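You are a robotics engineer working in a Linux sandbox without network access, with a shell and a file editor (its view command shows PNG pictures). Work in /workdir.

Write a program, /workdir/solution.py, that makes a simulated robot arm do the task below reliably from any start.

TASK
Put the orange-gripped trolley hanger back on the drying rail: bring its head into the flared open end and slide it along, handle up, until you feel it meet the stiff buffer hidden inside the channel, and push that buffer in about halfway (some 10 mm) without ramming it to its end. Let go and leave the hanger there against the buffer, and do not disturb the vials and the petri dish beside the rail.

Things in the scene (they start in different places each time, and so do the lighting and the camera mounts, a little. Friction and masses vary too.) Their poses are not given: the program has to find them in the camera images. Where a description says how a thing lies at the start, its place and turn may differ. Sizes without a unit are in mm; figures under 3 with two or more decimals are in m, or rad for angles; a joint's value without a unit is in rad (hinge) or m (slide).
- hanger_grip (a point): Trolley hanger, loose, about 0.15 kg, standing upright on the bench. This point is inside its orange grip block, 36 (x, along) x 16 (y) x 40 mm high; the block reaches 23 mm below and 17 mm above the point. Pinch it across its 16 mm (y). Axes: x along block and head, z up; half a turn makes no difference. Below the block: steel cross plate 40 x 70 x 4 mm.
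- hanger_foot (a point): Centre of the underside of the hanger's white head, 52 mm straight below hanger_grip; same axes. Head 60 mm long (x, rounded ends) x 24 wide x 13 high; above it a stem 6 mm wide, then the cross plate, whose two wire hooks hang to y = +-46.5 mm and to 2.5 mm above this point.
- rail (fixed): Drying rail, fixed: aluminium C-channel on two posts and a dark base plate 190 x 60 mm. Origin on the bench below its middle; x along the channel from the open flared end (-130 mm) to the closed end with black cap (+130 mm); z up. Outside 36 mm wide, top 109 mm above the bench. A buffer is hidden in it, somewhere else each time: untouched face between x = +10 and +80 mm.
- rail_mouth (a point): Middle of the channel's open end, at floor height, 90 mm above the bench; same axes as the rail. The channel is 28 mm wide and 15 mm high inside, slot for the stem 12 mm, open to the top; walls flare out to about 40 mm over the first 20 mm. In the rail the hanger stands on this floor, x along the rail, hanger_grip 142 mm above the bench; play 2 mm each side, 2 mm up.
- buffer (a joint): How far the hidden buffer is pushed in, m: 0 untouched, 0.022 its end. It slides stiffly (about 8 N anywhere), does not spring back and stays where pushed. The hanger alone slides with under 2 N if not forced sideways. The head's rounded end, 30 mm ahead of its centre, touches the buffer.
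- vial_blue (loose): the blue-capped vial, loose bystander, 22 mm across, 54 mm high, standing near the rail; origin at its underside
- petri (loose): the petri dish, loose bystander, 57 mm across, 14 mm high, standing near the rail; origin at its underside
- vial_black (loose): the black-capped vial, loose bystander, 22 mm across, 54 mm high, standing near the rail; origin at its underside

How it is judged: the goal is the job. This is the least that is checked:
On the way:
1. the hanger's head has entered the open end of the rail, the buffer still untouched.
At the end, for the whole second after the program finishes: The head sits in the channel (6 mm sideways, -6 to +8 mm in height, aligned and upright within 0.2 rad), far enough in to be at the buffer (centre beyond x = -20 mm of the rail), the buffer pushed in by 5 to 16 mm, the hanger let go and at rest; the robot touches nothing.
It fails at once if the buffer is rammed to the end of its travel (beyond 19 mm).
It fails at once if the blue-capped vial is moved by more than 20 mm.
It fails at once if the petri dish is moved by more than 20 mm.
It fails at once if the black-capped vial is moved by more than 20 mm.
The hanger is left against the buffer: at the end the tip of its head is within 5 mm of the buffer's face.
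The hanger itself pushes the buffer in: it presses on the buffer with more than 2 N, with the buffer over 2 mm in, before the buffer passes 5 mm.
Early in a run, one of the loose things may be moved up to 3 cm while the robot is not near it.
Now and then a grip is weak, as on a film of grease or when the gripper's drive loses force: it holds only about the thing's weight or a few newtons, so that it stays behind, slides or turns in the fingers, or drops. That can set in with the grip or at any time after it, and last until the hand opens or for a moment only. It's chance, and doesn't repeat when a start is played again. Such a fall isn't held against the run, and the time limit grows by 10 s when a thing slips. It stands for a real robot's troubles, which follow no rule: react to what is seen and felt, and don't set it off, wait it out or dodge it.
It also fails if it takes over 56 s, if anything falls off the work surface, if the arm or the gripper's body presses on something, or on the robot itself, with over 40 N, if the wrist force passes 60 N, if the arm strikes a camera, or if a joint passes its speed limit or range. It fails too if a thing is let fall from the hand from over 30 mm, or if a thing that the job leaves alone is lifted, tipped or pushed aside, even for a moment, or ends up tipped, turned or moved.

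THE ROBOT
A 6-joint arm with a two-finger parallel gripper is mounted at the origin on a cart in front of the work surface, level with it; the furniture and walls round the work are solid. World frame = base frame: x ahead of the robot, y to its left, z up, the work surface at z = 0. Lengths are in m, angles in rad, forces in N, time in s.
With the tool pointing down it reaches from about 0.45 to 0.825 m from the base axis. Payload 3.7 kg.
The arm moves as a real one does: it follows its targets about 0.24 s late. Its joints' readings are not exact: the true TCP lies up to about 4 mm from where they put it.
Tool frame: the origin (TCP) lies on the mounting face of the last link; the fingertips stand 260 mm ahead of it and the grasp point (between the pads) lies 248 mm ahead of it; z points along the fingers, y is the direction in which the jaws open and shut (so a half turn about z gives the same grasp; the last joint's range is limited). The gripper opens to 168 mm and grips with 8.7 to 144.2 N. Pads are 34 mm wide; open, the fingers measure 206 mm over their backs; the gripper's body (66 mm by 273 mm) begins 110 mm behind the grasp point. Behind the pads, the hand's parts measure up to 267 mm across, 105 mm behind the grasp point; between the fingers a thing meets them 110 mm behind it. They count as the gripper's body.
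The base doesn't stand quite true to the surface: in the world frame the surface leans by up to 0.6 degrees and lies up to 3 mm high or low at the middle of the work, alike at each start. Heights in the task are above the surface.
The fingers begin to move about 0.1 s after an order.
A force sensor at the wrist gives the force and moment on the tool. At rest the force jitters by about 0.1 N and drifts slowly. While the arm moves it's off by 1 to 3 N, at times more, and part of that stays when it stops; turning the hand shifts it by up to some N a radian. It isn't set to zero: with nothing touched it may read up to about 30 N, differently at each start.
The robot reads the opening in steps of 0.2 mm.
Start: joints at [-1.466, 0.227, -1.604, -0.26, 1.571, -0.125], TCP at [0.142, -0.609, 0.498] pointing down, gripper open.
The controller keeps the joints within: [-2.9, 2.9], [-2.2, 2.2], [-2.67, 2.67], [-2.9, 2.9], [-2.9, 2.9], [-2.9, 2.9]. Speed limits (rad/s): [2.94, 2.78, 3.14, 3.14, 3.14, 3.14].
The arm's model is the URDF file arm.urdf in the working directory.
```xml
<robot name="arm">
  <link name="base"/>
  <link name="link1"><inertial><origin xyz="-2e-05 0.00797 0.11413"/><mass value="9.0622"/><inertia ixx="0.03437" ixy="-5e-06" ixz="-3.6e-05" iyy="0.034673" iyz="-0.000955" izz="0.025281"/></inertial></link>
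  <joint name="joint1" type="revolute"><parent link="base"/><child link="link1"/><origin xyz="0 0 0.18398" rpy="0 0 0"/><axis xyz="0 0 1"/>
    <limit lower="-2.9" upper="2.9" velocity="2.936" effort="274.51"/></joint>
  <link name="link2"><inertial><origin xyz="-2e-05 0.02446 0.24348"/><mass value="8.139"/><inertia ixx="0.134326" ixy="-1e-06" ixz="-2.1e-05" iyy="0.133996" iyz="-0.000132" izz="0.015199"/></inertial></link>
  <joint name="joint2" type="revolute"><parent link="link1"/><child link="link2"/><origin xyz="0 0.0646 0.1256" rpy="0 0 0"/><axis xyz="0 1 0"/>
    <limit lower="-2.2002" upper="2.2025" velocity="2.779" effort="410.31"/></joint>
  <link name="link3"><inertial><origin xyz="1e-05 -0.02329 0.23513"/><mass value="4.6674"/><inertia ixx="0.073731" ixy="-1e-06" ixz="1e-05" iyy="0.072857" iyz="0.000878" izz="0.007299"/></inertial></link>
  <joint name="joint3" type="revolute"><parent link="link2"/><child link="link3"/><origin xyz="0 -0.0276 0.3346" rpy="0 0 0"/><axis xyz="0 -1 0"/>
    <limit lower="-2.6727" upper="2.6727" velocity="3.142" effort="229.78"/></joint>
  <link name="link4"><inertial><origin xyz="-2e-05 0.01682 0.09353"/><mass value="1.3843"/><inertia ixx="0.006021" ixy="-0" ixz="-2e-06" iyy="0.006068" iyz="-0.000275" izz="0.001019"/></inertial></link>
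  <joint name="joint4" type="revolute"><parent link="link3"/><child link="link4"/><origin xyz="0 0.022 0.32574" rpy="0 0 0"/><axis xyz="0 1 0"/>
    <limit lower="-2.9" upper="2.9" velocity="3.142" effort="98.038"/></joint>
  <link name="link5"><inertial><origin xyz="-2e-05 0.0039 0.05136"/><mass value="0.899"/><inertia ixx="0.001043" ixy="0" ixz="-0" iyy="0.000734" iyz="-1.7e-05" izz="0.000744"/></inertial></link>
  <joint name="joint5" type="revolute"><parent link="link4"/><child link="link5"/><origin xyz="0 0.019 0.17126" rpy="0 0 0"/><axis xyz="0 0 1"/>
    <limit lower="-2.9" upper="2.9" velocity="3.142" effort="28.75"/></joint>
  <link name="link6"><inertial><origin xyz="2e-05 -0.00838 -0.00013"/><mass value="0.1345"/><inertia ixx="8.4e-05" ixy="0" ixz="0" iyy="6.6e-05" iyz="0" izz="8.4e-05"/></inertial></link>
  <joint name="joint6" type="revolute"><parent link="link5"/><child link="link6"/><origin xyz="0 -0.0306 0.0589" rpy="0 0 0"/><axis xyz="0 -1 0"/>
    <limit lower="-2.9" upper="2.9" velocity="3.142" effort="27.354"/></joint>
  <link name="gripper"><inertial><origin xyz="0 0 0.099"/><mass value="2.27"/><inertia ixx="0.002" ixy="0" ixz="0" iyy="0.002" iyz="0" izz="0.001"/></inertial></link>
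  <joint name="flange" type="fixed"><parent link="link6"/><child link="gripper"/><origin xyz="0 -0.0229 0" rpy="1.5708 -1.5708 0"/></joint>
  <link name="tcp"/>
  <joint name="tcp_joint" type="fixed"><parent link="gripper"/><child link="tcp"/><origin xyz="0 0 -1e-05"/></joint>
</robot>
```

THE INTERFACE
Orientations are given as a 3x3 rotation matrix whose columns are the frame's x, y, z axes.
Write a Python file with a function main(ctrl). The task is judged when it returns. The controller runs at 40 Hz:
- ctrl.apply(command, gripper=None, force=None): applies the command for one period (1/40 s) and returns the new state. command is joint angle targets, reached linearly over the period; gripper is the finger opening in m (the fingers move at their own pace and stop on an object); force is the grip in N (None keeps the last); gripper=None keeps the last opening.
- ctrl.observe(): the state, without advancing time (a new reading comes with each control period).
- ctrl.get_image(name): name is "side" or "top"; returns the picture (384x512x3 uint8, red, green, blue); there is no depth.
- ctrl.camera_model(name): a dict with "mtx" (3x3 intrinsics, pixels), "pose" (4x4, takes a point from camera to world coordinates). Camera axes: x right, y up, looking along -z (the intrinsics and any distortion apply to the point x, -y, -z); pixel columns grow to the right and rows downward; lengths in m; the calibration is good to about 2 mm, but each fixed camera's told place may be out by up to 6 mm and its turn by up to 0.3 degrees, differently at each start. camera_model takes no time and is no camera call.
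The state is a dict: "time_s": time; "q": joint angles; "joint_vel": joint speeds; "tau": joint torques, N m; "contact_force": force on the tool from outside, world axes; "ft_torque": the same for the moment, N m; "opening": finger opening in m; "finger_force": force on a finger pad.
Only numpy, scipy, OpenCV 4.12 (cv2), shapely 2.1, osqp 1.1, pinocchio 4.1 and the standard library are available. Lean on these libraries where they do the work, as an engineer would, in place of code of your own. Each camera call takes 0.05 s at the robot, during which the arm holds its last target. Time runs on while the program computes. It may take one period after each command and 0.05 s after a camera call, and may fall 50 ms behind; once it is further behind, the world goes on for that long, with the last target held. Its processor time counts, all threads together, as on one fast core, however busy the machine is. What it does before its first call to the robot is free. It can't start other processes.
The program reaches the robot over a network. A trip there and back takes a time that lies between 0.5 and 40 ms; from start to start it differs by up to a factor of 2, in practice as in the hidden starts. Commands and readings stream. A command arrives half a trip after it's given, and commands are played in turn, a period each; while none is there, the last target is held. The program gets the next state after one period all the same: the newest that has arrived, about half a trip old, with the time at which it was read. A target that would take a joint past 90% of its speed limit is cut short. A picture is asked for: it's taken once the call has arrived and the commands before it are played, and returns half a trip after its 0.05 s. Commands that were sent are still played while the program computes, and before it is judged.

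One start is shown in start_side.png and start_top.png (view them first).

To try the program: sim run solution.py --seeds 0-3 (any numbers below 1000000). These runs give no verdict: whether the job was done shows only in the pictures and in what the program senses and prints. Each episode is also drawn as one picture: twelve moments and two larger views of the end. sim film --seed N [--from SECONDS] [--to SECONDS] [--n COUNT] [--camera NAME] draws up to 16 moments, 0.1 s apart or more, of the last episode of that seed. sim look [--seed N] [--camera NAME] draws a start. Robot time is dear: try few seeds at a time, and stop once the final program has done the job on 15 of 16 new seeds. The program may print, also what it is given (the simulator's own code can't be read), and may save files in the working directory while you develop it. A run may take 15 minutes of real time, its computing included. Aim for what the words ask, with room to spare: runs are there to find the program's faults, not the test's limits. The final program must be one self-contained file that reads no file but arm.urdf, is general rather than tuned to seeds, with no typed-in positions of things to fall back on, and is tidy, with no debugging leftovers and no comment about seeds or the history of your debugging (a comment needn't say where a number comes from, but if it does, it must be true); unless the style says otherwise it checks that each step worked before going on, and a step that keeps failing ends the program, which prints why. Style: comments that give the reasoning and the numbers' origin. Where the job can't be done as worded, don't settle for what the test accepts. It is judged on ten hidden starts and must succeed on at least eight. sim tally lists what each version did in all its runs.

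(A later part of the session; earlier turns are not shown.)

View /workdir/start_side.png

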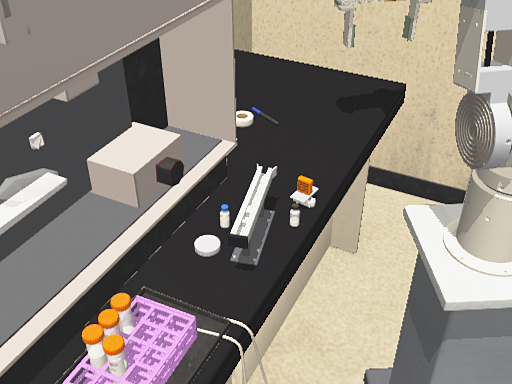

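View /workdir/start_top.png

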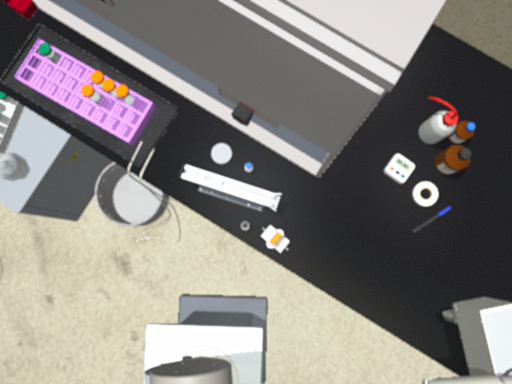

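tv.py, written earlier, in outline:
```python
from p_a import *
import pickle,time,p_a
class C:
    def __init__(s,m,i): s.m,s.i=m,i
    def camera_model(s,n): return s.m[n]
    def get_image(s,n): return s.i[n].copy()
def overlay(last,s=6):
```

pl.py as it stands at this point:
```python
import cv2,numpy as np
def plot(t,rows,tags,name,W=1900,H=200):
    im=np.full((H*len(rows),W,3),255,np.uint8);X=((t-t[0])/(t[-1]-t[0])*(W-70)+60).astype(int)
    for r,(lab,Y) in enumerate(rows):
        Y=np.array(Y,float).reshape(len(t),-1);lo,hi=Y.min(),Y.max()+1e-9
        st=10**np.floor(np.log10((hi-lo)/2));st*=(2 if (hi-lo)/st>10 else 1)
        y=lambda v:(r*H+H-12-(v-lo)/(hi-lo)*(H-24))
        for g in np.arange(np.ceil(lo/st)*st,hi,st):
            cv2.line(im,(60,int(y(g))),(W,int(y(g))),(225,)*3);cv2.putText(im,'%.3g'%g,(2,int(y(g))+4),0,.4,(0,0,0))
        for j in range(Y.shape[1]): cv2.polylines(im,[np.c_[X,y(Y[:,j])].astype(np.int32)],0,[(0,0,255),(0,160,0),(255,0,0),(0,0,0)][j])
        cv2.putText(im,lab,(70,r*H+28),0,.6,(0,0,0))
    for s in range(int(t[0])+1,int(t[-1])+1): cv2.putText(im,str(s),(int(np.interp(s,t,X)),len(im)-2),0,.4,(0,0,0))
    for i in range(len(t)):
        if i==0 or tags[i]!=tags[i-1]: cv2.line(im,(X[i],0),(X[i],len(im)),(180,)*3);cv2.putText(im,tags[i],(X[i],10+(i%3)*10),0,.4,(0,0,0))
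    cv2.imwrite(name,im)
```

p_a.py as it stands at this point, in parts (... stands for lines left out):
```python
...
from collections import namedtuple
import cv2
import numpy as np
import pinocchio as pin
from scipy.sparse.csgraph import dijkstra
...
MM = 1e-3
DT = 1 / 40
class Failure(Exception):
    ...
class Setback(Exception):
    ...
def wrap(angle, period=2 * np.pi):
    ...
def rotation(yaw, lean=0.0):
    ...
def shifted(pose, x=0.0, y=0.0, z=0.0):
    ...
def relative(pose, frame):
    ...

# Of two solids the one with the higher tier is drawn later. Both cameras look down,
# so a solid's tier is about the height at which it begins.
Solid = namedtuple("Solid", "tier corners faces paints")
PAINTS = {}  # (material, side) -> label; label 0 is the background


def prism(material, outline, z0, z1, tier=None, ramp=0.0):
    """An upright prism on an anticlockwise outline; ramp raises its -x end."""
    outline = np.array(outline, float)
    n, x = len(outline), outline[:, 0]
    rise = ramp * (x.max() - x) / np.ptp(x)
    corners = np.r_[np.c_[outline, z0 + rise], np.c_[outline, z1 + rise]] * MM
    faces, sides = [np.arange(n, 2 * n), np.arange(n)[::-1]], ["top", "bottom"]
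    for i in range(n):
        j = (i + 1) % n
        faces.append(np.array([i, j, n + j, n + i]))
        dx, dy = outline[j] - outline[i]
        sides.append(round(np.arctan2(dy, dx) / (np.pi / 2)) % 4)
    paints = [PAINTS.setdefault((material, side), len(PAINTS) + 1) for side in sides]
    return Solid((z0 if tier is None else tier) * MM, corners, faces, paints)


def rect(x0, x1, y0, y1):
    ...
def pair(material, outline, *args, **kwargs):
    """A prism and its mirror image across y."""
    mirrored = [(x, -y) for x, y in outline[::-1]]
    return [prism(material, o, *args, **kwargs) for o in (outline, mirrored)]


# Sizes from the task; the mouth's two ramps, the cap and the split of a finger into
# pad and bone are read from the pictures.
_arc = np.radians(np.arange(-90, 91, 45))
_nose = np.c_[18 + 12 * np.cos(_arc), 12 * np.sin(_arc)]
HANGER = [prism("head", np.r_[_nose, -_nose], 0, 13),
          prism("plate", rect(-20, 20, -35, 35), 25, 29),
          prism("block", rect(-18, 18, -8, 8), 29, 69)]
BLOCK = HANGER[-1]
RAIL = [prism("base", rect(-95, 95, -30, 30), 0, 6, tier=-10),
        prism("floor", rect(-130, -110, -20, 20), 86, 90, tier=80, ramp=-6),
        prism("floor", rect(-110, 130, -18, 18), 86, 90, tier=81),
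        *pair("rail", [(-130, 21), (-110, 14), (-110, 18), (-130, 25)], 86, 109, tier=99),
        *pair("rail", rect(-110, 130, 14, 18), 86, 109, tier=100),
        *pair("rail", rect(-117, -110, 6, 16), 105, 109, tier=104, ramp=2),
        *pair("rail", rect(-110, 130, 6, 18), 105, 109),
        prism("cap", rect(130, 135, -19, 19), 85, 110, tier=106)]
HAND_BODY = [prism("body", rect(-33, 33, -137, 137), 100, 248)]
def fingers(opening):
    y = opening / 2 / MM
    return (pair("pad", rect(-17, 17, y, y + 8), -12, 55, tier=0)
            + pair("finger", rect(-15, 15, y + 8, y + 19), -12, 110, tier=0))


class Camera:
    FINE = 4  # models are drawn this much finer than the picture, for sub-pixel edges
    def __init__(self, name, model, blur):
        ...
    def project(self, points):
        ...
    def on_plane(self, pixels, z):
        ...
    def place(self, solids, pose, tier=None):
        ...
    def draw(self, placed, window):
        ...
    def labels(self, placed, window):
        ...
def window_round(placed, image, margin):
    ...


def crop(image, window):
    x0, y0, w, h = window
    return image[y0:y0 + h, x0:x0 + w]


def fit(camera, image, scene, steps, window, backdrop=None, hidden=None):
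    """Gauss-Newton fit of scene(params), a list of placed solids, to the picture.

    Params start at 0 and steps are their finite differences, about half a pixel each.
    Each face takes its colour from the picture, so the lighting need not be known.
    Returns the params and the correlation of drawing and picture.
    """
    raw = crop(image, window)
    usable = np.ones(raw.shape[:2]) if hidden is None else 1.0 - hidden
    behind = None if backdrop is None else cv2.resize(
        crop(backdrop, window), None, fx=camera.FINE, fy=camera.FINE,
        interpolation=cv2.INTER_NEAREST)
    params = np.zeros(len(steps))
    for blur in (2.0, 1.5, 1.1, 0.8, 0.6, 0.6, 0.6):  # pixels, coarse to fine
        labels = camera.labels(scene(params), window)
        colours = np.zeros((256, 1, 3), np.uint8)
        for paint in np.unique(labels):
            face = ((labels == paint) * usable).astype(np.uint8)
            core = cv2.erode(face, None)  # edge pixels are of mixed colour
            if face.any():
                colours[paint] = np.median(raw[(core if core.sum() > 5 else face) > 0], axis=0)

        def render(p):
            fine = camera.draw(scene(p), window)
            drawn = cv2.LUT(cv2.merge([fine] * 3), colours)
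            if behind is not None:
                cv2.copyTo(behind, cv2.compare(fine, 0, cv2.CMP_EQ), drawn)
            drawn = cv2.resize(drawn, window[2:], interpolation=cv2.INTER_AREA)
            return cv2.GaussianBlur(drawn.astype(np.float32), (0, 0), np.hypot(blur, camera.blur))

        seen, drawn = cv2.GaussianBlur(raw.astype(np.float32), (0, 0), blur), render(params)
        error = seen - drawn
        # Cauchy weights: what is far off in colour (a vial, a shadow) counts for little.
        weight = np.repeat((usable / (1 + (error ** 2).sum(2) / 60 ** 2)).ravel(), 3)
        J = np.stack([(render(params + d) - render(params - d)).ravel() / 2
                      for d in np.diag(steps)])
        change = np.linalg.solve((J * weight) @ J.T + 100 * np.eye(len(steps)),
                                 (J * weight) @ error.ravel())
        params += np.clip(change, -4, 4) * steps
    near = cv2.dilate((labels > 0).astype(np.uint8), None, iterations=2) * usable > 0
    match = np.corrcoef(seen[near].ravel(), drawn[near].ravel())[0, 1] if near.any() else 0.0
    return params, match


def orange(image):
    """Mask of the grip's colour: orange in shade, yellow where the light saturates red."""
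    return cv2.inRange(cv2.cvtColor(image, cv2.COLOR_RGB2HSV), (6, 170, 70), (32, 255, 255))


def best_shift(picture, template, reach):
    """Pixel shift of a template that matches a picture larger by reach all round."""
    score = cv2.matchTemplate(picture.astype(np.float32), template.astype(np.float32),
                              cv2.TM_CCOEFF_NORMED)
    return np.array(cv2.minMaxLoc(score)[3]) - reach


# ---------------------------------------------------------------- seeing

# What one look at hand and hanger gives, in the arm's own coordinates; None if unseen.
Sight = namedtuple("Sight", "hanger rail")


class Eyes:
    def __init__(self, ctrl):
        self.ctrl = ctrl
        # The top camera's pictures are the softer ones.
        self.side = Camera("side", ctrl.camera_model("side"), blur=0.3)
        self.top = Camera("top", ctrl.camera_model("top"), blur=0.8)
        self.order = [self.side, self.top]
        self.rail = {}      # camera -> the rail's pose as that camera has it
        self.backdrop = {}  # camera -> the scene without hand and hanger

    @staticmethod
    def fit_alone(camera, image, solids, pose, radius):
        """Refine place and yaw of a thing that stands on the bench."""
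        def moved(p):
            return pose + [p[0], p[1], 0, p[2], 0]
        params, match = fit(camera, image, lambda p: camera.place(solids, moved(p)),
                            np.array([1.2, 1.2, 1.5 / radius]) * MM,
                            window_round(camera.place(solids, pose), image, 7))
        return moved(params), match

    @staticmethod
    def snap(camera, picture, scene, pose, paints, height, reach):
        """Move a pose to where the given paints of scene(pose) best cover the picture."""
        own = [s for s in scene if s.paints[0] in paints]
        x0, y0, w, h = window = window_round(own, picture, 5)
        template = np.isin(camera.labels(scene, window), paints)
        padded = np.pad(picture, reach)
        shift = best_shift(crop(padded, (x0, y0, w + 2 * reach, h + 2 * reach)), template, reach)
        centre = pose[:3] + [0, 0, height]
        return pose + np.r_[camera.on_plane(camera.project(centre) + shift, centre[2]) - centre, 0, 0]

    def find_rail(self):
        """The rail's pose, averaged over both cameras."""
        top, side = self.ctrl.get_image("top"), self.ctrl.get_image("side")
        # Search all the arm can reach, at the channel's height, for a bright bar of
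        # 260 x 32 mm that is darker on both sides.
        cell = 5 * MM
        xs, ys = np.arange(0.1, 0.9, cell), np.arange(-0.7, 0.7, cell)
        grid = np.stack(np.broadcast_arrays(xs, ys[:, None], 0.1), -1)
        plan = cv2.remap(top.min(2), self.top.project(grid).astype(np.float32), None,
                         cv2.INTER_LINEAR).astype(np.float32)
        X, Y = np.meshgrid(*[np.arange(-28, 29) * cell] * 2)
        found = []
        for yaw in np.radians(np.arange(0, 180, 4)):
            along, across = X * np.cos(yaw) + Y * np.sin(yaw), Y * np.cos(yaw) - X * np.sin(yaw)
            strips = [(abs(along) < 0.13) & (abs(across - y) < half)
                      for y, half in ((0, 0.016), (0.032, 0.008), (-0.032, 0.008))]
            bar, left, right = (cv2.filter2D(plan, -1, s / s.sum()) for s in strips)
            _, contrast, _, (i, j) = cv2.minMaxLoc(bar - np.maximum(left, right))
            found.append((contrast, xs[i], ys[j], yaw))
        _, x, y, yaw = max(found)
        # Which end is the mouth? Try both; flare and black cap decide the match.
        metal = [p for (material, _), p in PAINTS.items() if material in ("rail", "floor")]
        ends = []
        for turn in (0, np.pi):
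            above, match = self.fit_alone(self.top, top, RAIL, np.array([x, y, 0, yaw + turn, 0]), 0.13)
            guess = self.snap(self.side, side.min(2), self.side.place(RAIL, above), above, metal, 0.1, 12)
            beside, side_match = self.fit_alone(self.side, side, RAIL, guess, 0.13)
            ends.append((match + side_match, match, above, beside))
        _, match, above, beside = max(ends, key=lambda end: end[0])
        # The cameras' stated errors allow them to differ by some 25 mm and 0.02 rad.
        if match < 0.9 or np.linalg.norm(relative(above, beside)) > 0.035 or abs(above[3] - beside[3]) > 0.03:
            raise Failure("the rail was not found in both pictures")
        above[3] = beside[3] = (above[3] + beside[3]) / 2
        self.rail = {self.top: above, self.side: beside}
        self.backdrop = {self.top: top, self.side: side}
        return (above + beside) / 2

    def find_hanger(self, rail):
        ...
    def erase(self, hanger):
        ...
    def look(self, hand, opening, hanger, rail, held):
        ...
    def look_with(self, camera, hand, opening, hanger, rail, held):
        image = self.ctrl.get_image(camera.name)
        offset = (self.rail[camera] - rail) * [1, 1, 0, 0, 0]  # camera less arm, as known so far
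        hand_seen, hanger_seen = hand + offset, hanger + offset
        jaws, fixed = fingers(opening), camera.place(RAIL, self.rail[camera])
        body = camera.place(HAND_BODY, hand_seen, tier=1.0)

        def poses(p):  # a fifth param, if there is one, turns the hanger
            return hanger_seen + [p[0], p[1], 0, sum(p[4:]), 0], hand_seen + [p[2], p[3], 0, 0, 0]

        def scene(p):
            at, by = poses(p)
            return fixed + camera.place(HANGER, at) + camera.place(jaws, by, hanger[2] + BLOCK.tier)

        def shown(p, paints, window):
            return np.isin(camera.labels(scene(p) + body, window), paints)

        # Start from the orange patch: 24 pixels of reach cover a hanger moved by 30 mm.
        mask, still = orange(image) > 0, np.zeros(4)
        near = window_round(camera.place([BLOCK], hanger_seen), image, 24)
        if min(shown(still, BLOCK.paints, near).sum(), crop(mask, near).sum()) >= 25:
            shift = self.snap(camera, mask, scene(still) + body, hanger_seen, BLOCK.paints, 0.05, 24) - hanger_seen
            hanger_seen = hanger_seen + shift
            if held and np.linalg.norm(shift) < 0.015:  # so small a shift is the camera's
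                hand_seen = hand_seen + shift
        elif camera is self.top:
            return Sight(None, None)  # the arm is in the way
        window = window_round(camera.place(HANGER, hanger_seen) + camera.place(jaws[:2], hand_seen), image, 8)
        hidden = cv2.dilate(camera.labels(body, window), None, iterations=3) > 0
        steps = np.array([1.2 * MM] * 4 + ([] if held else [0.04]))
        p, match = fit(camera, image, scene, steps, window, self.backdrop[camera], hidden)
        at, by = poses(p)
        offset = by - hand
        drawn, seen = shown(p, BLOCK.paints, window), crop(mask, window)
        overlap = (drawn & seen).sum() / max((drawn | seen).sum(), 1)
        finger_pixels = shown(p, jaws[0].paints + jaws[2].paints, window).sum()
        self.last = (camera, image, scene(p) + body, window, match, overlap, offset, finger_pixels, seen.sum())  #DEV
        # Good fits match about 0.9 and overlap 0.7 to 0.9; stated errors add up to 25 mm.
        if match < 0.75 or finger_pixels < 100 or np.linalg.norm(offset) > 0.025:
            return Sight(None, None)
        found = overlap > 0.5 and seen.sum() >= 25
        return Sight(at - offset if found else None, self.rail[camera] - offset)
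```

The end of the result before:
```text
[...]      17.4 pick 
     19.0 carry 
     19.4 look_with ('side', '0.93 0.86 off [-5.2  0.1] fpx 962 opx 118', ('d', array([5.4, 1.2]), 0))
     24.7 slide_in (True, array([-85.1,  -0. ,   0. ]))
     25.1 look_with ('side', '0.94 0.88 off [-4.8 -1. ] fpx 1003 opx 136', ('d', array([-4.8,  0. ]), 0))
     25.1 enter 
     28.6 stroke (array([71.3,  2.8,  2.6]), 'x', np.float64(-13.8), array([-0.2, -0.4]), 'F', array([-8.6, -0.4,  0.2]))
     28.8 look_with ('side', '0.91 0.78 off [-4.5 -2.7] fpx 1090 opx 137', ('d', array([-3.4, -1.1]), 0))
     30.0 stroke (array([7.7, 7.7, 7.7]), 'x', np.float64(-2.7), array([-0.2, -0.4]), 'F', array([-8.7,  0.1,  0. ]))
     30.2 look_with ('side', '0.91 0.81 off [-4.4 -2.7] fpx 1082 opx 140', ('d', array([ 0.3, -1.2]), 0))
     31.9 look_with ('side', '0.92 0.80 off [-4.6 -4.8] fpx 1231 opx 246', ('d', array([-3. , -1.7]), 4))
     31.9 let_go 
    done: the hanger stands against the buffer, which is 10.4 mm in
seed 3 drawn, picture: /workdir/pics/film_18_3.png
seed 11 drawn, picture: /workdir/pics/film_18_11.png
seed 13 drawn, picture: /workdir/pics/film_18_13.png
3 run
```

```bash
cd /workdir; cat > view.py <<'E'
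import sys,pickle
from tv import *
from pl import plot
def load(n):
    f=open('logs/%s.pkl'%n,'rb');L=[]
    while 1:
        try:L.append(pickle.load(f))
        except EOFError:return L
def looks(n,s=4):
    L=load(n);cams={k:Camera(k,m,.3) for k,m in L[0][1].items()};out=[]
    for r in L:
        if r[0]=='im':im=r[3]
        if r[0]=='look':
            a=overlay((cams[r[2]],im,[Solid(*x) for x in r[3]],r[4]),s);cv2.putText(a,r[1],(2,12),0,.45,(0,255,255));out.append(a)
    return out
def forces(n,name='z2.png'):
    S=[r for r in load(n) if r[0]=='s' and r[6] is not None];rail=S[-1][6];R=rotation(rail[3])
    t=np.array([r[4]['time_s'] for r in S]);F=np.array([r[4]['contact_force'] for r in S]);G=np.array([r[5] for r in S])
    c=(np.array([r[2][:3] for r in S])-rail[:3])@R*1e3;m=(np.array([r[3] for r in S])-rail[:3])@R*1e3
    plot(t,[('F',(F-F[0])@R),('force()',G@R),('x',np.c_[c[:,0],m[:,0]].clip(-200,100)),('y',np.c_[c[:,1],m[:,1]].clip(-7,7)),('z',np.c_[c[:,2],m[:,2]]),('open',[min(r[4]['opening']*1e3,20) for r in S]),('ff',[r[4]['finger_force'] for r in S])],[r[1] for r in S],name,H=150)
if __name__=='__main__':
    cv2.imwrite('z.png',tile(sum([looks(n) for n in sys.argv[1:]],[]),8));forces(sys.argv[1])
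E
python view.py 74561 88289
```

View /workdir/z.png

View /workdir/z2.png

View /workdir/pics/film_18_13.png

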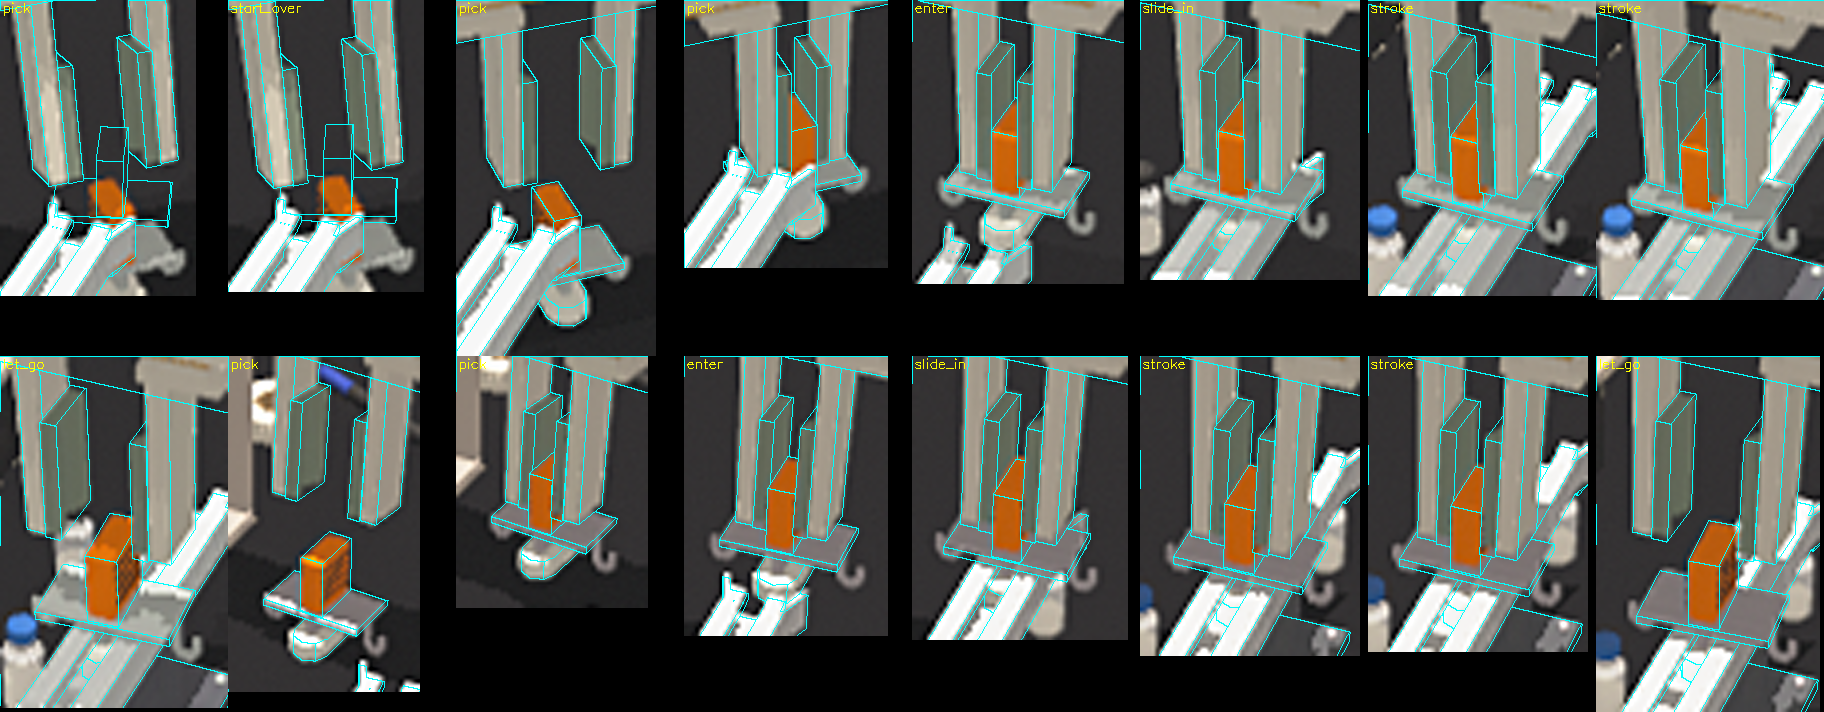

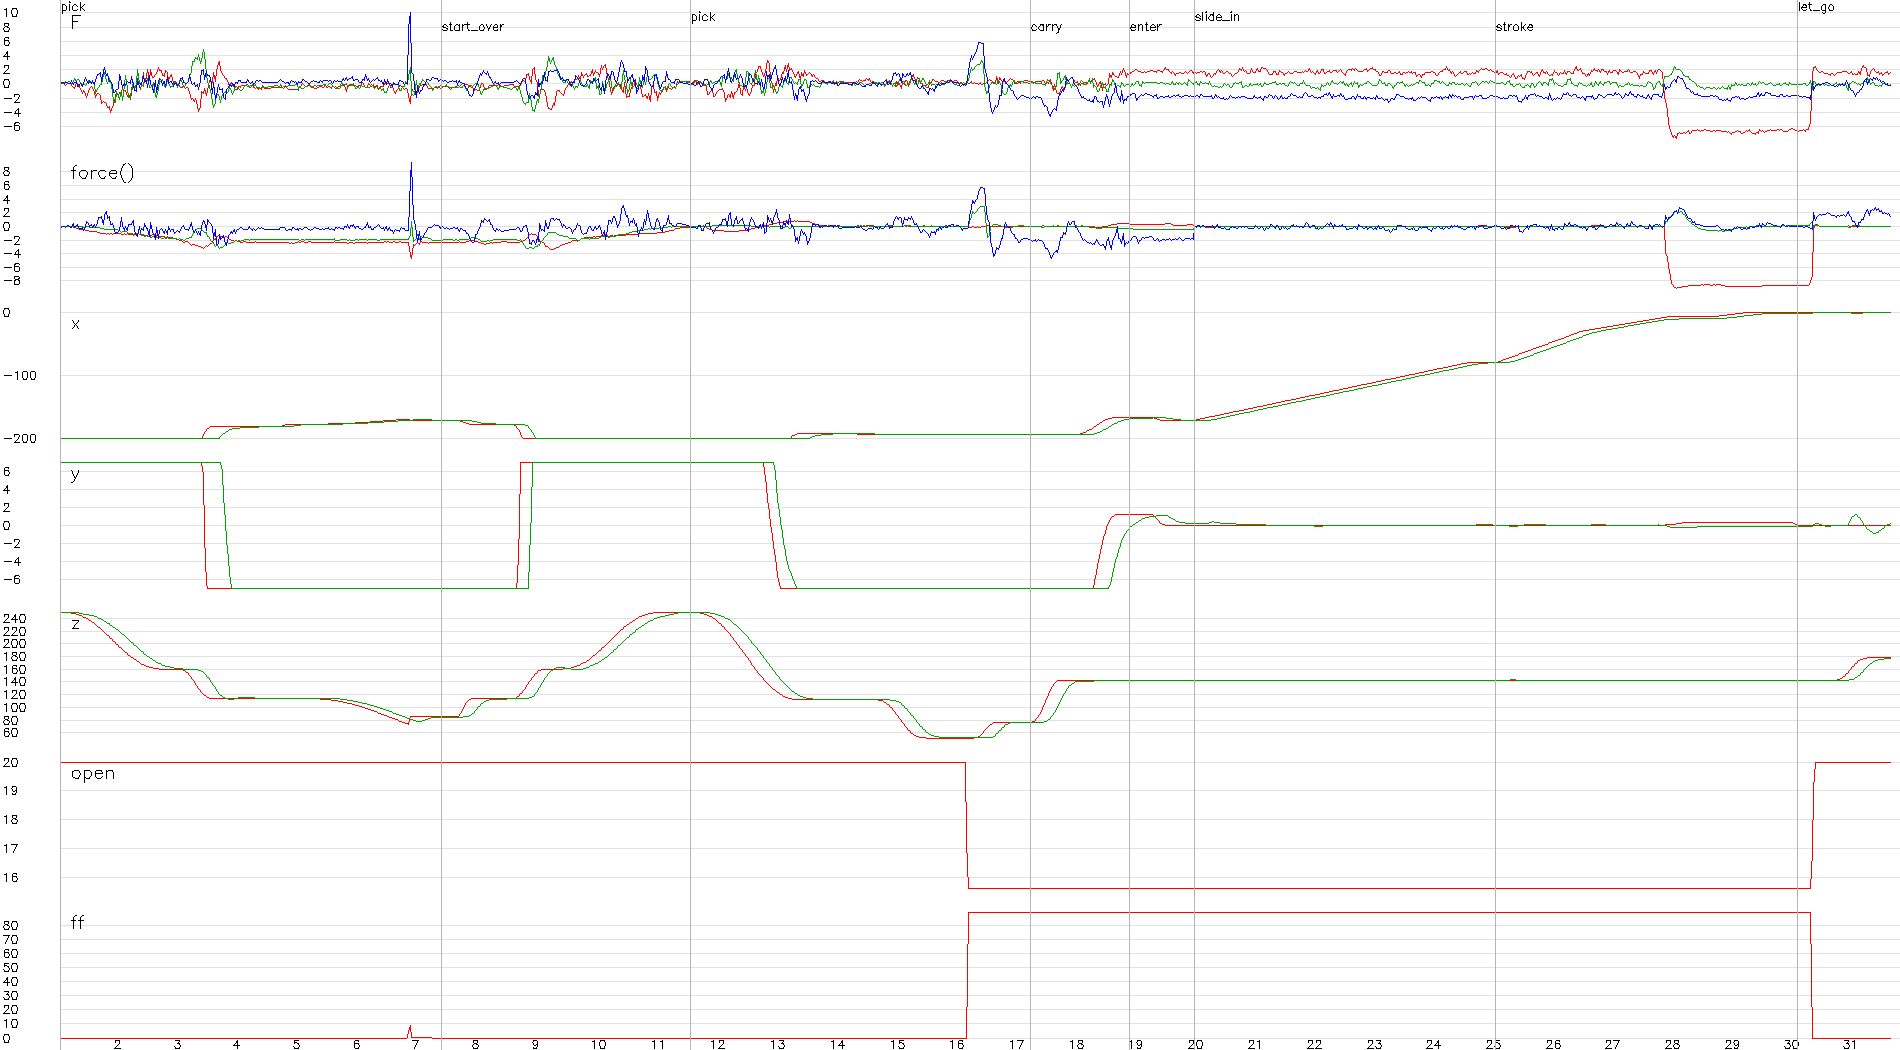

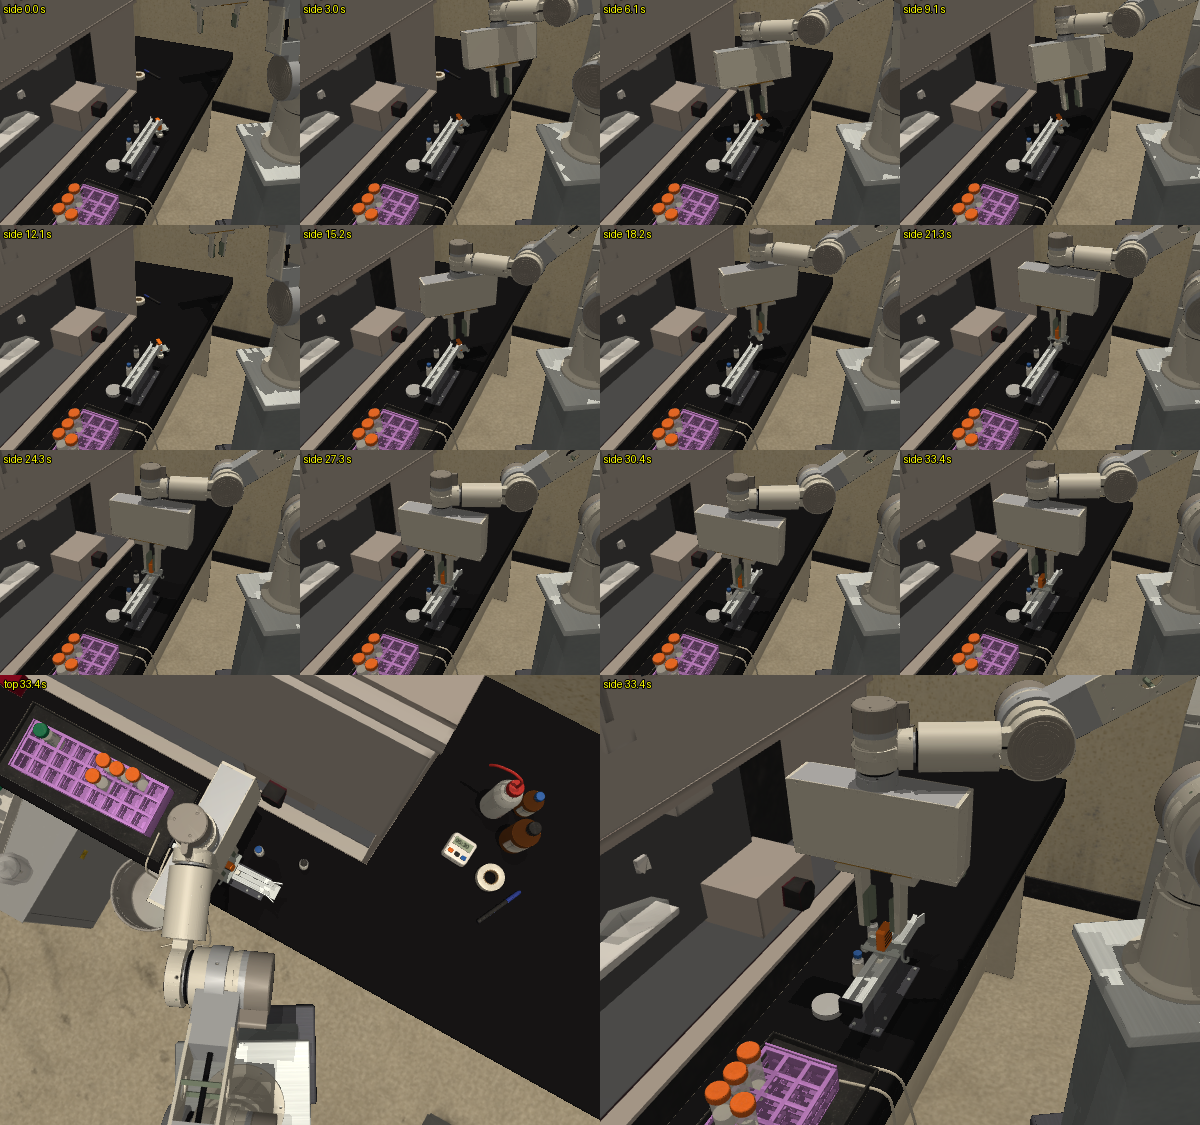

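```bash
cd /workdir; python - <<'E'
s=open('p_a.py').read()
s=s.replace('''def prism(material, outline, z0, z1, tier=None, ramp=0.0):
    """An upright prism on an anticlockwise outline; ramp raises its -x end."""
    outline = np.array(outline, float)
    n, x = len(outline), outline[:, 0]
    rise = ramp * (x.max() - x) / np.ptp(x)
    corners = np.r_[np.c_[outline, z0 + rise], np.c_[outline, z1 + rise]] * MM''','''def prism(material, outline, z0, z1, tier=None, ramp=0.0, taper=0.0):
    """An upright prism on an anticlockwise outline. ramp raises its -x end; taper moves
    the top of its outer y side outwards."""
    outline = np.array(outline, float)
    n, (x, y) = len(outline), outline.T
    rise = ramp * (x.max() - x) / np.ptp(x)
    wider = taper * np.sign(y) * (abs(y) == abs(y).max())
    corners = np.r_[np.c_[x, y, z0 + rise], np.c_[x, y + wider, z1 + rise]] * MM''')
a=s.index("def best_shift");b=s.index("# ---------------------------------------------------------------- seeing")
s=s[:a]+s[b:]
a=s.index("    @staticmethod\n    def snap");b=s.index("    def find_rail")
s=s[:a]+'''    @staticmethod
    def snap(camera, mask, solids, pose, height, reach, in_front=()):
        """The level shift of the solids, up to reach pixels, at which what shows of them
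        overlaps the mask best (intersection over union)."""
        placed = camera.place(solids, pose)
        x0, y0, w, h = window = window_round(placed, mask, 1)
        wide = (x0 - reach, y0 - reach, w + 2 * reach, h + 2 * reach)
        shape = np.float32(camera.labels(placed, window) > 0)
        seen = np.float32(crop(np.pad(mask, reach), (x0, y0, *wide[2:])))
        clear = np.float32(camera.labels(in_front, wide) == 0)
        shared, shown = (cv2.matchTemplate(m, shape, cv2.TM_CCORR) for m in (seen * clear, clear))
        shift = np.array(cv2.minMaxLoc(shared / (shown + seen.sum() - shared + 1))[3]) - reach
        centre = pose[:3] + [0, 0, height]
        return np.r_[camera.on_plane(camera.project(centre) + shift, centre[2]) - centre, 0, 0]

'''+s[b:]
s=s.replace('''        metal = [p for (material, _), p in PAINTS.items() if material in ("rail", "floor")]
''','''        bright = cv2.threshold(side.min(2), 0, 1, cv2.THRESH_OTSU)[1]
''').replace("guess = self.snap(self.side, side.min(2), self.side.place(RAIL, above), above, metal, 0.1, 12)","guess = above + self.snap(self.side, bright, RAIL[1:-1], above, 0.1, 12)")
a=s.index("        # Start from the orange patch");b=s.index("            if held and np.linalg")
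s=s[:a]+'''        # Start from the orange patch: 24 pixels of reach cover a hanger moved by 30 mm.
        mask, block = orange(image) > 0, camera.place([BLOCK], hanger_seen)
        if crop(mask, window_round(block, image, 24)).sum() >= 25:
            in_front = [s for s in scene(np.zeros(4)) + body if s.tier > block[0].tier]
            shift = self.snap(camera, mask, [BLOCK], hanger_seen, 0.05, 24, in_front)
            hanger_seen = hanger_seen + shift
'''+s[b:]
open('p_a.py','w').write(s)
E
cat > fo.py <<'E'
import p_a,pickle,sys,numpy as np,cv2
from p_a import *
from view import load,C,overlay,tile
from multiprocessing import Pool
def cases(n):
    L=load(n);ims=[r for r in L if r[0]=='im'];c=C(L[0][1],{r[1]:r[3] for r in ims[:2]});e=Eyes(c);rail=e.find_rail();e.erase(e.find_hanger(rail));out=[]
    for r in L:
        if r[0]=='s':st=r
        if r[0]=='im':im=r
        if r[0]=='look' and r[2]=='side':
            hand=np.r_[st[3],st[2][3:]];held=st[4]['opening']<.02
            hg=np.r_[hand[:2],hand[2]-.052,hand[3],0] if held else np.r_[hand[:2],.091 if r[1]=='let_go' else 0,hand[3],0]
            out.append((e,im[3],hand,st[4]['opening'],hg,st[6],held,r[1]))
    return out
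CS=cases('74561')[2:]+cases('88289')
def run(x,show=False):
    def fingers(o):
        y=o/2/MM
        return pair("pad",rect(-x[0],x[0],y,y+x[1]),x[2],x[3],tier=0)+pair("finger",rect(-x[4],x[4],y+x[1],y+x[5]),x[6],110,tier=0,taper=x[7])
    p_a.fingers=fingers;m=[];L=[]
    for e,im,hand,o,hg,rail,held,tag in CS:
        e.ctrl.i['side']=im;s=e.look_with(e.side,hand,o,hg,rail,held);m.append(e.last[4])
        if show: print(tag,np.round(e.last[4:6],2)*100,e.last[6][:2]*1e3,s.hanger is not None and relative(s.hanger,hand)[:2]*1e3);L.append(overlay(e.last,5))
    if show: cv2.imwrite('z.png',tile(L,7))
    return -np.mean(m)
if __name__=='__main__':
    x=np.array([17,8,-12,55,15,19,-12,0.]);run(x,1)
    with Pool(4) as P:
        for st in (3,2,2,1,1):
            for i in range(8):
                c=[x+np.eye(8)[i]*st*k for k in(-1,0,1,2*(-1)**st)];r=P.map(run,c);x=c[np.argmin(r)]
            print(x,min(r))
    run(x,1)
E
time python fo.py; python tv.py | head -12
```

```text
pick [97. 72.] [-6.1 -4.1] [2.8 0.3]
pick [97. 78.] [-5.7 -1. ] [ 2.9 -1. ]
enter [92. 86.] [-5.1  0.4] [5.7 1.2]
slide_in [94. 84.] [-4.8 -0.9] [ 2.4 -0.5]
stroke [92. 79.] [-4.5 -2.5] [ 2.5 -0.7]
stroke [92. 81.] [-4.4 -2.4] [ 2.2 -0.8]
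let_go [92. 81.] [-4.6 -5.4] [-1.6 -1.8]
pick [93. 87.] [-4.2 -9.2] [-9.7  1.6]
pick [93. 79.] [-4.  -7.7] [-0.7 -0.1]
enter [94. 79.] [-3.2 -3.5] [-0.1 -0.2]
slide_in [95. 80.] [-2.5 -1.3] [-3.2 -1.1]
stroke [94. 84.] [-2.1 -2.3] [-2.  -0.9]
stroke [93. 87.] [-2.  -1.6] [-0.9 -0.8]
let_go [92. 83.] [-2.2 -5.2] [-2.  -0.7]
[17.  8. -9. 52. 15. 19. -9.  3.] -0.9422009142093105
[ 17.   8. -11.  54.  15.  19. -11.   3.] -0.9428211289175372
[ 17.   8.  -7.  54.  15.  19. -11.   3.] -0.9428637235124308
[ 17.   8.  -7.  53.  15.  19. -11.   3.] -0.942907156421258
[ 17.   8.  -9.  53.  15.  19. -11.   3.] -0.9431709808023819
pick [97. 73.] [-5.9 -3.5] [ 3.3 -0.1]
pick [97. 78.] [-6.3 -7.5] [-3.2  1.1]
enter [93. 87.] [-5.8 -5.3] [ 0.7 -0.7]
slide_in [95. 84.] [-5.2 -4.4] [-0.3 -1.7]
stroke [93. 81.] [-4.8 -4.4] [ 0.8 -1.4]
stroke [92. 83.] [-4.7 -4.6] [ 0.1 -1.6]
let_go [93. 81.] [-4.7 -4.5] [-0.7 -1.2]
pick [94. 88.] [-4.1 -8. ] [-8.3  2.2]
pick [95. 79.] [-4.1 -9.4] [-2. -1.]
enter [95. 78.] [-3.7 -7. ] [-3.4 -1. ]
slide_in [96. 80.] [-3.1 -6.9] [-8.1 -2.6]
stroke [94. 84.] [-2.4 -4.5] [-3.9 -1.5]
stroke [94. 79.] [-2.4 -4.6] [-4.5 -1.6]
let_go [93. 83.] [-2.3 -4.7] [-1.6 -0.5]

real	0m45.545s
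user	2m48.494s
sys	0m0.215s
Traceback (most recent call last):
  File "/workdir/tv.py", line 19, in <module>
    r=e.find_rail();t1=time.time();h=e.find_hanger();print(k,r*1e3,(e.rail[e.side]-e.rail[e.top])*1e3,h*1e3,round(t1-t,2),round(time.time()-t1,2))
                                     ~~~~~~~~~~~~~^^
TypeError: Eyes.find_hanger() missing 1 required positional argument: 'rail'
```

```bash
cd /workdir; python - <<'E'
s=open('p_a.py').read()
s=s.replace('''rect(-17, 17, y, y + 8), -12, 55, tier=0)''','''rect(-17, 17, y, y + 8), -9, 53, tier=0)''').replace('''rect(-15, 15, y + 8, y + 19), -12, 110, tier=0))''','''rect(-15, 15, y + 8, y + 19), -11, 110, tier=0, taper=3))''')
open('p_a.py','w').write(s)
E
cat > f2.py <<'E'
from fo import *
L=[]
for e,im,hand,o,hg,rail,held,tag in CS:
    e.ctrl.i['side']=im;s=e.look_with(e.side,hand,o,hg,rail,held)
    print(tag,(relative(s.hanger,s.rail)-relative(hand,CS[0][0].rail[CS[0][0].side] if e is CS[0][0] else e.rail[e.side]))[:2]*1e3)
    if held and e is not CS[0][0] and tag!='pick':
        L.append(overlay(e.last,9));L.append(cv2.resize(crop(im,e.last[3])[:,:,::-1],None,fx=9,fy=9,interpolation=0))
cv2.imwrite('z.png',tile(L,4))
E
python f2.py
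```

View /workdir/z.png

```text
pick [-8.4  1.4]
pick [-6.5  3.3]
enter [-8.2  3.3]
slide_in [-6.   4.3]
stroke [-6.9  3.5]
stroke [-6.4  3.6]
let_go [-5.4  3.2]
pick [-1.2 -3.1]
pick [-8.   0.7]
enter [-4.5  1.7]
slide_in [0.5 2.8]
stroke [-1.1  1.9]
stroke [-0.6  2.1]
let_go [-3.6  0.8]
```

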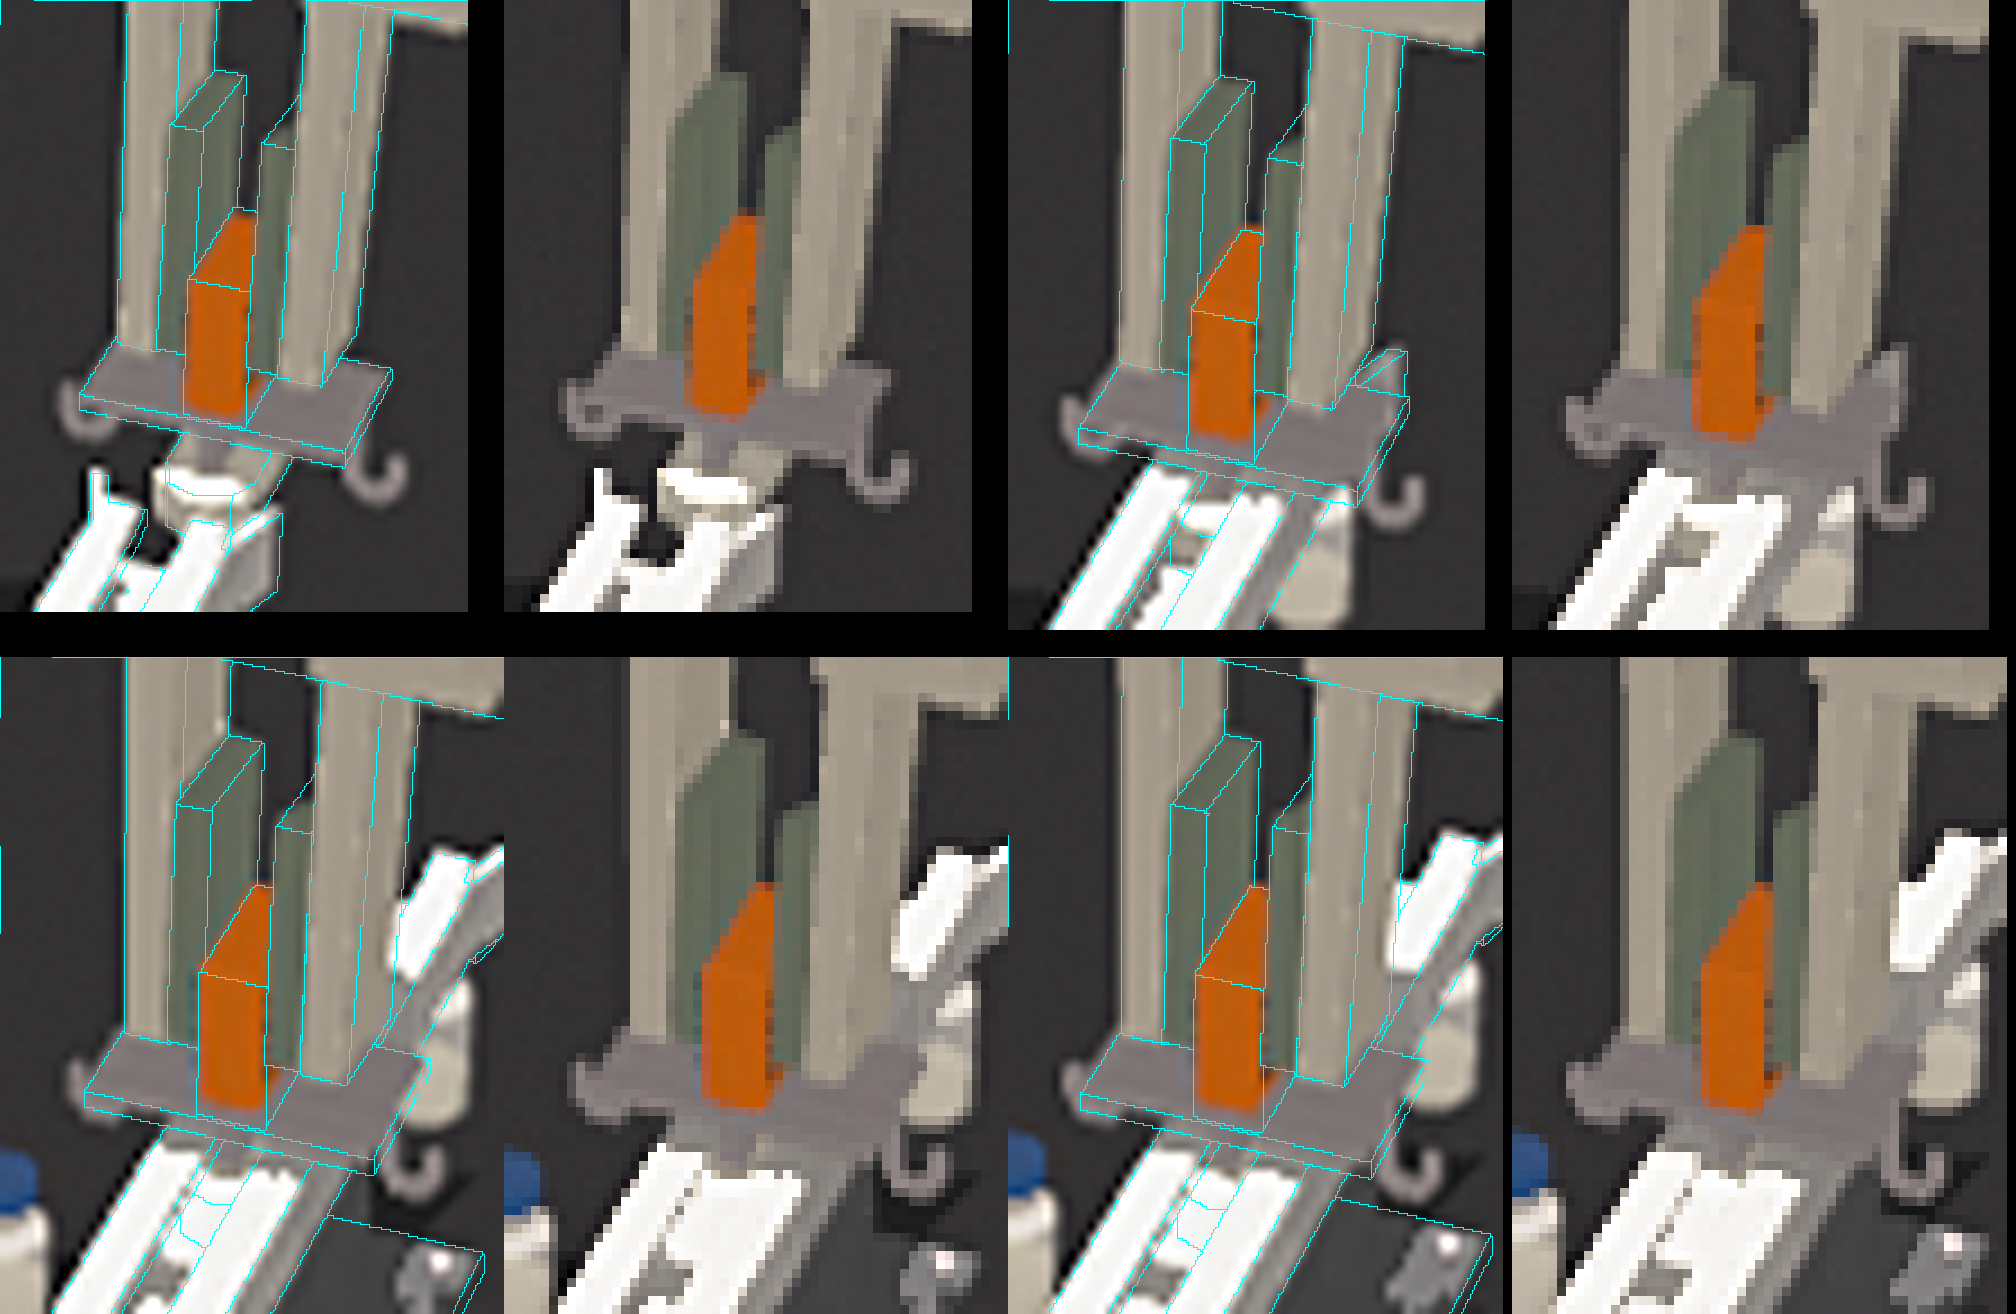

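```bash
cd /workdir; python - <<'E'
s=open('p_a.py').read()
s=s.replace("backdrop=None, hidden=None):","backdrop=None, hidden=None, brightness=1.0):")
s=s.replace('''    Each face takes its colour from the picture, so the lighting need not be known.
''','''    Each face takes its colour from the picture, so the lighting need not be known.
    brightness below 1 trusts hue more than grey level, for use among shadows.
''')
s=s.replace('''        J = np.stack([(render(params + d) - render(params - d)).ravel() / 2
                      for d in np.diag(steps)])''','''        J = np.stack([cv2.transform(render(params + d) - render(params - d), mix).ravel() / 2
                      for d in np.diag(steps)])''').replace("(J * weight) @ error.ravel())","(J * weight) @ cv2.transform(error, mix).ravel())")
s=s.replace("    params = np.zeros(len(steps))\n","    params, mix = np.zeros(len(steps)), np.eye(3) - (1 - brightness) / 3\n")
s=s.replace("self.backdrop[camera], hidden)","self.backdrop[camera], hidden, brightness=BR)")
s=s.replace("MM = 1e-3\n","MM = 1e-3\nBR=0.3\n")
s=s.replace('prism("block", rect(-18, 18, -8, 8), 29, 69)]','prism("block", rect(-17.5, 17.5, -7.5, 7.5), 29.5, 68.5)]  # its edges are rounded')
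open('p_a.py','w').write(s)
E
cat > f2.py <<'E'
from fo import *
R=[]
for br in (1,.5,.3,.15):
  p_a.BR=br;r=[]
  for e,im,hand,o,hg,rail,held,tag in CS:
    e.ctrl.i['side']=im;s=e.look_with(e.side,hand,o,hg,rail,held)
    r.append(np.r_[(relative(s.hanger,s.rail)-relative(hand,e.rail[e.side]))[:2]*1e3,e.last[6][:2]*1e3])
  R.append(r)
for c,r in zip(CS,np.array(R).transpose(1,0,2)): print('%9s'%c[-1],*r)
E
python f2.py
```

```text
     pick [-8.4  1.4 -5.9 -3.5] [-8.3  1.1 -5.9 -3.4] [-8.2  1.1 -5.9 -3.4] [-8.1  1.  -5.8 -3.2]
     pick [-6.5  3.6 -6.3 -7.7] [-6.1  3.1 -6.2 -7.7] [-5.6  3.2 -6.1 -7.1] [-5.4  3.3 -5.6 -4.1]
    enter [-8.1  3.  -5.8 -5.1] [-7.7  3.5 -6.  -5.6] [-8.3  3.7 -6.1 -5.9] [-8.1  3.6 -5.9 -2.7]
 slide_in [-5.4  3.7 -5.2 -4.3] [-7.8  3.  -5.3 -4.6] [-7.7  3.1 -5.4 -4.8] [-7.7  3.1 -5.5 -3.7]
   stroke [-6.   3.1 -4.8 -4.5] [-7.9  2.6 -4.9 -4.6] [-7.9  2.7 -5.  -4.5] [-8.   2.7 -5.1 -3.5]
   stroke [-6.1  2.9 -4.8 -4.8] [-7.4  2.7 -4.9 -4.6] [-7.9  2.6 -5.  -4.7] [-7.9  2.6 -5.1 -4.8]
   let_go [-5.8  3.1 -4.7 -4.5] [-6.6  3.2 -4.8 -4.6] [-7.1  3.3 -4.9 -4.6] [-7.5  3.4 -5.1 -4.9]
     pick [-1.3 -3.1 -4.1 -8. ] [-1.1 -2.7 -4.1 -8. ] [-0.4 -2.4 -4.1 -8. ] [-0.3 -2.4 -4.1 -8. ]
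     pick [-7.8  0.3 -4.  -9. ] [-8.1  0.8 -4.1 -8.7] [-8.3  1.  -4.2 -8.3] [-8.7  1.1 -4.3 -8.1]
    enter [-4.2  1.4 -3.7 -7. ] [-4.8  1.7 -3.7 -6.8] [-5.   1.8 -3.7 -6.1] [-4.8  1.9 -3.6 -4.8]
 slide_in [ 1.5  2.4 -3.1 -6.8] [-3.2  1.5 -3.  -5.9] [-4.4  1.3 -3.  -5. ] [-4.7  1.2 -3.  -4.5]
   stroke [-1.   1.3 -2.4 -4.4] [-3.6  1.1 -2.4 -4.3] [-4.5  0.9 -2.4 -3.9] [-4.9  0.8 -2.4 -3.7]
   stroke [-1.   1.4 -2.4 -4.5] [-3.5  1.3 -2.4 -4.9] [-4.3  1.2 -2.4 -4.6] [-4.5  1.1 -2.4 -4.5]
   let_go [-3.8  0.6 -2.2 -4.7] [-4.4  0.7 -2.3 -4.8] [-4.7  0.7 -2.3 -4.7] [-4.7  0.9 -2.3 -4.8]
```

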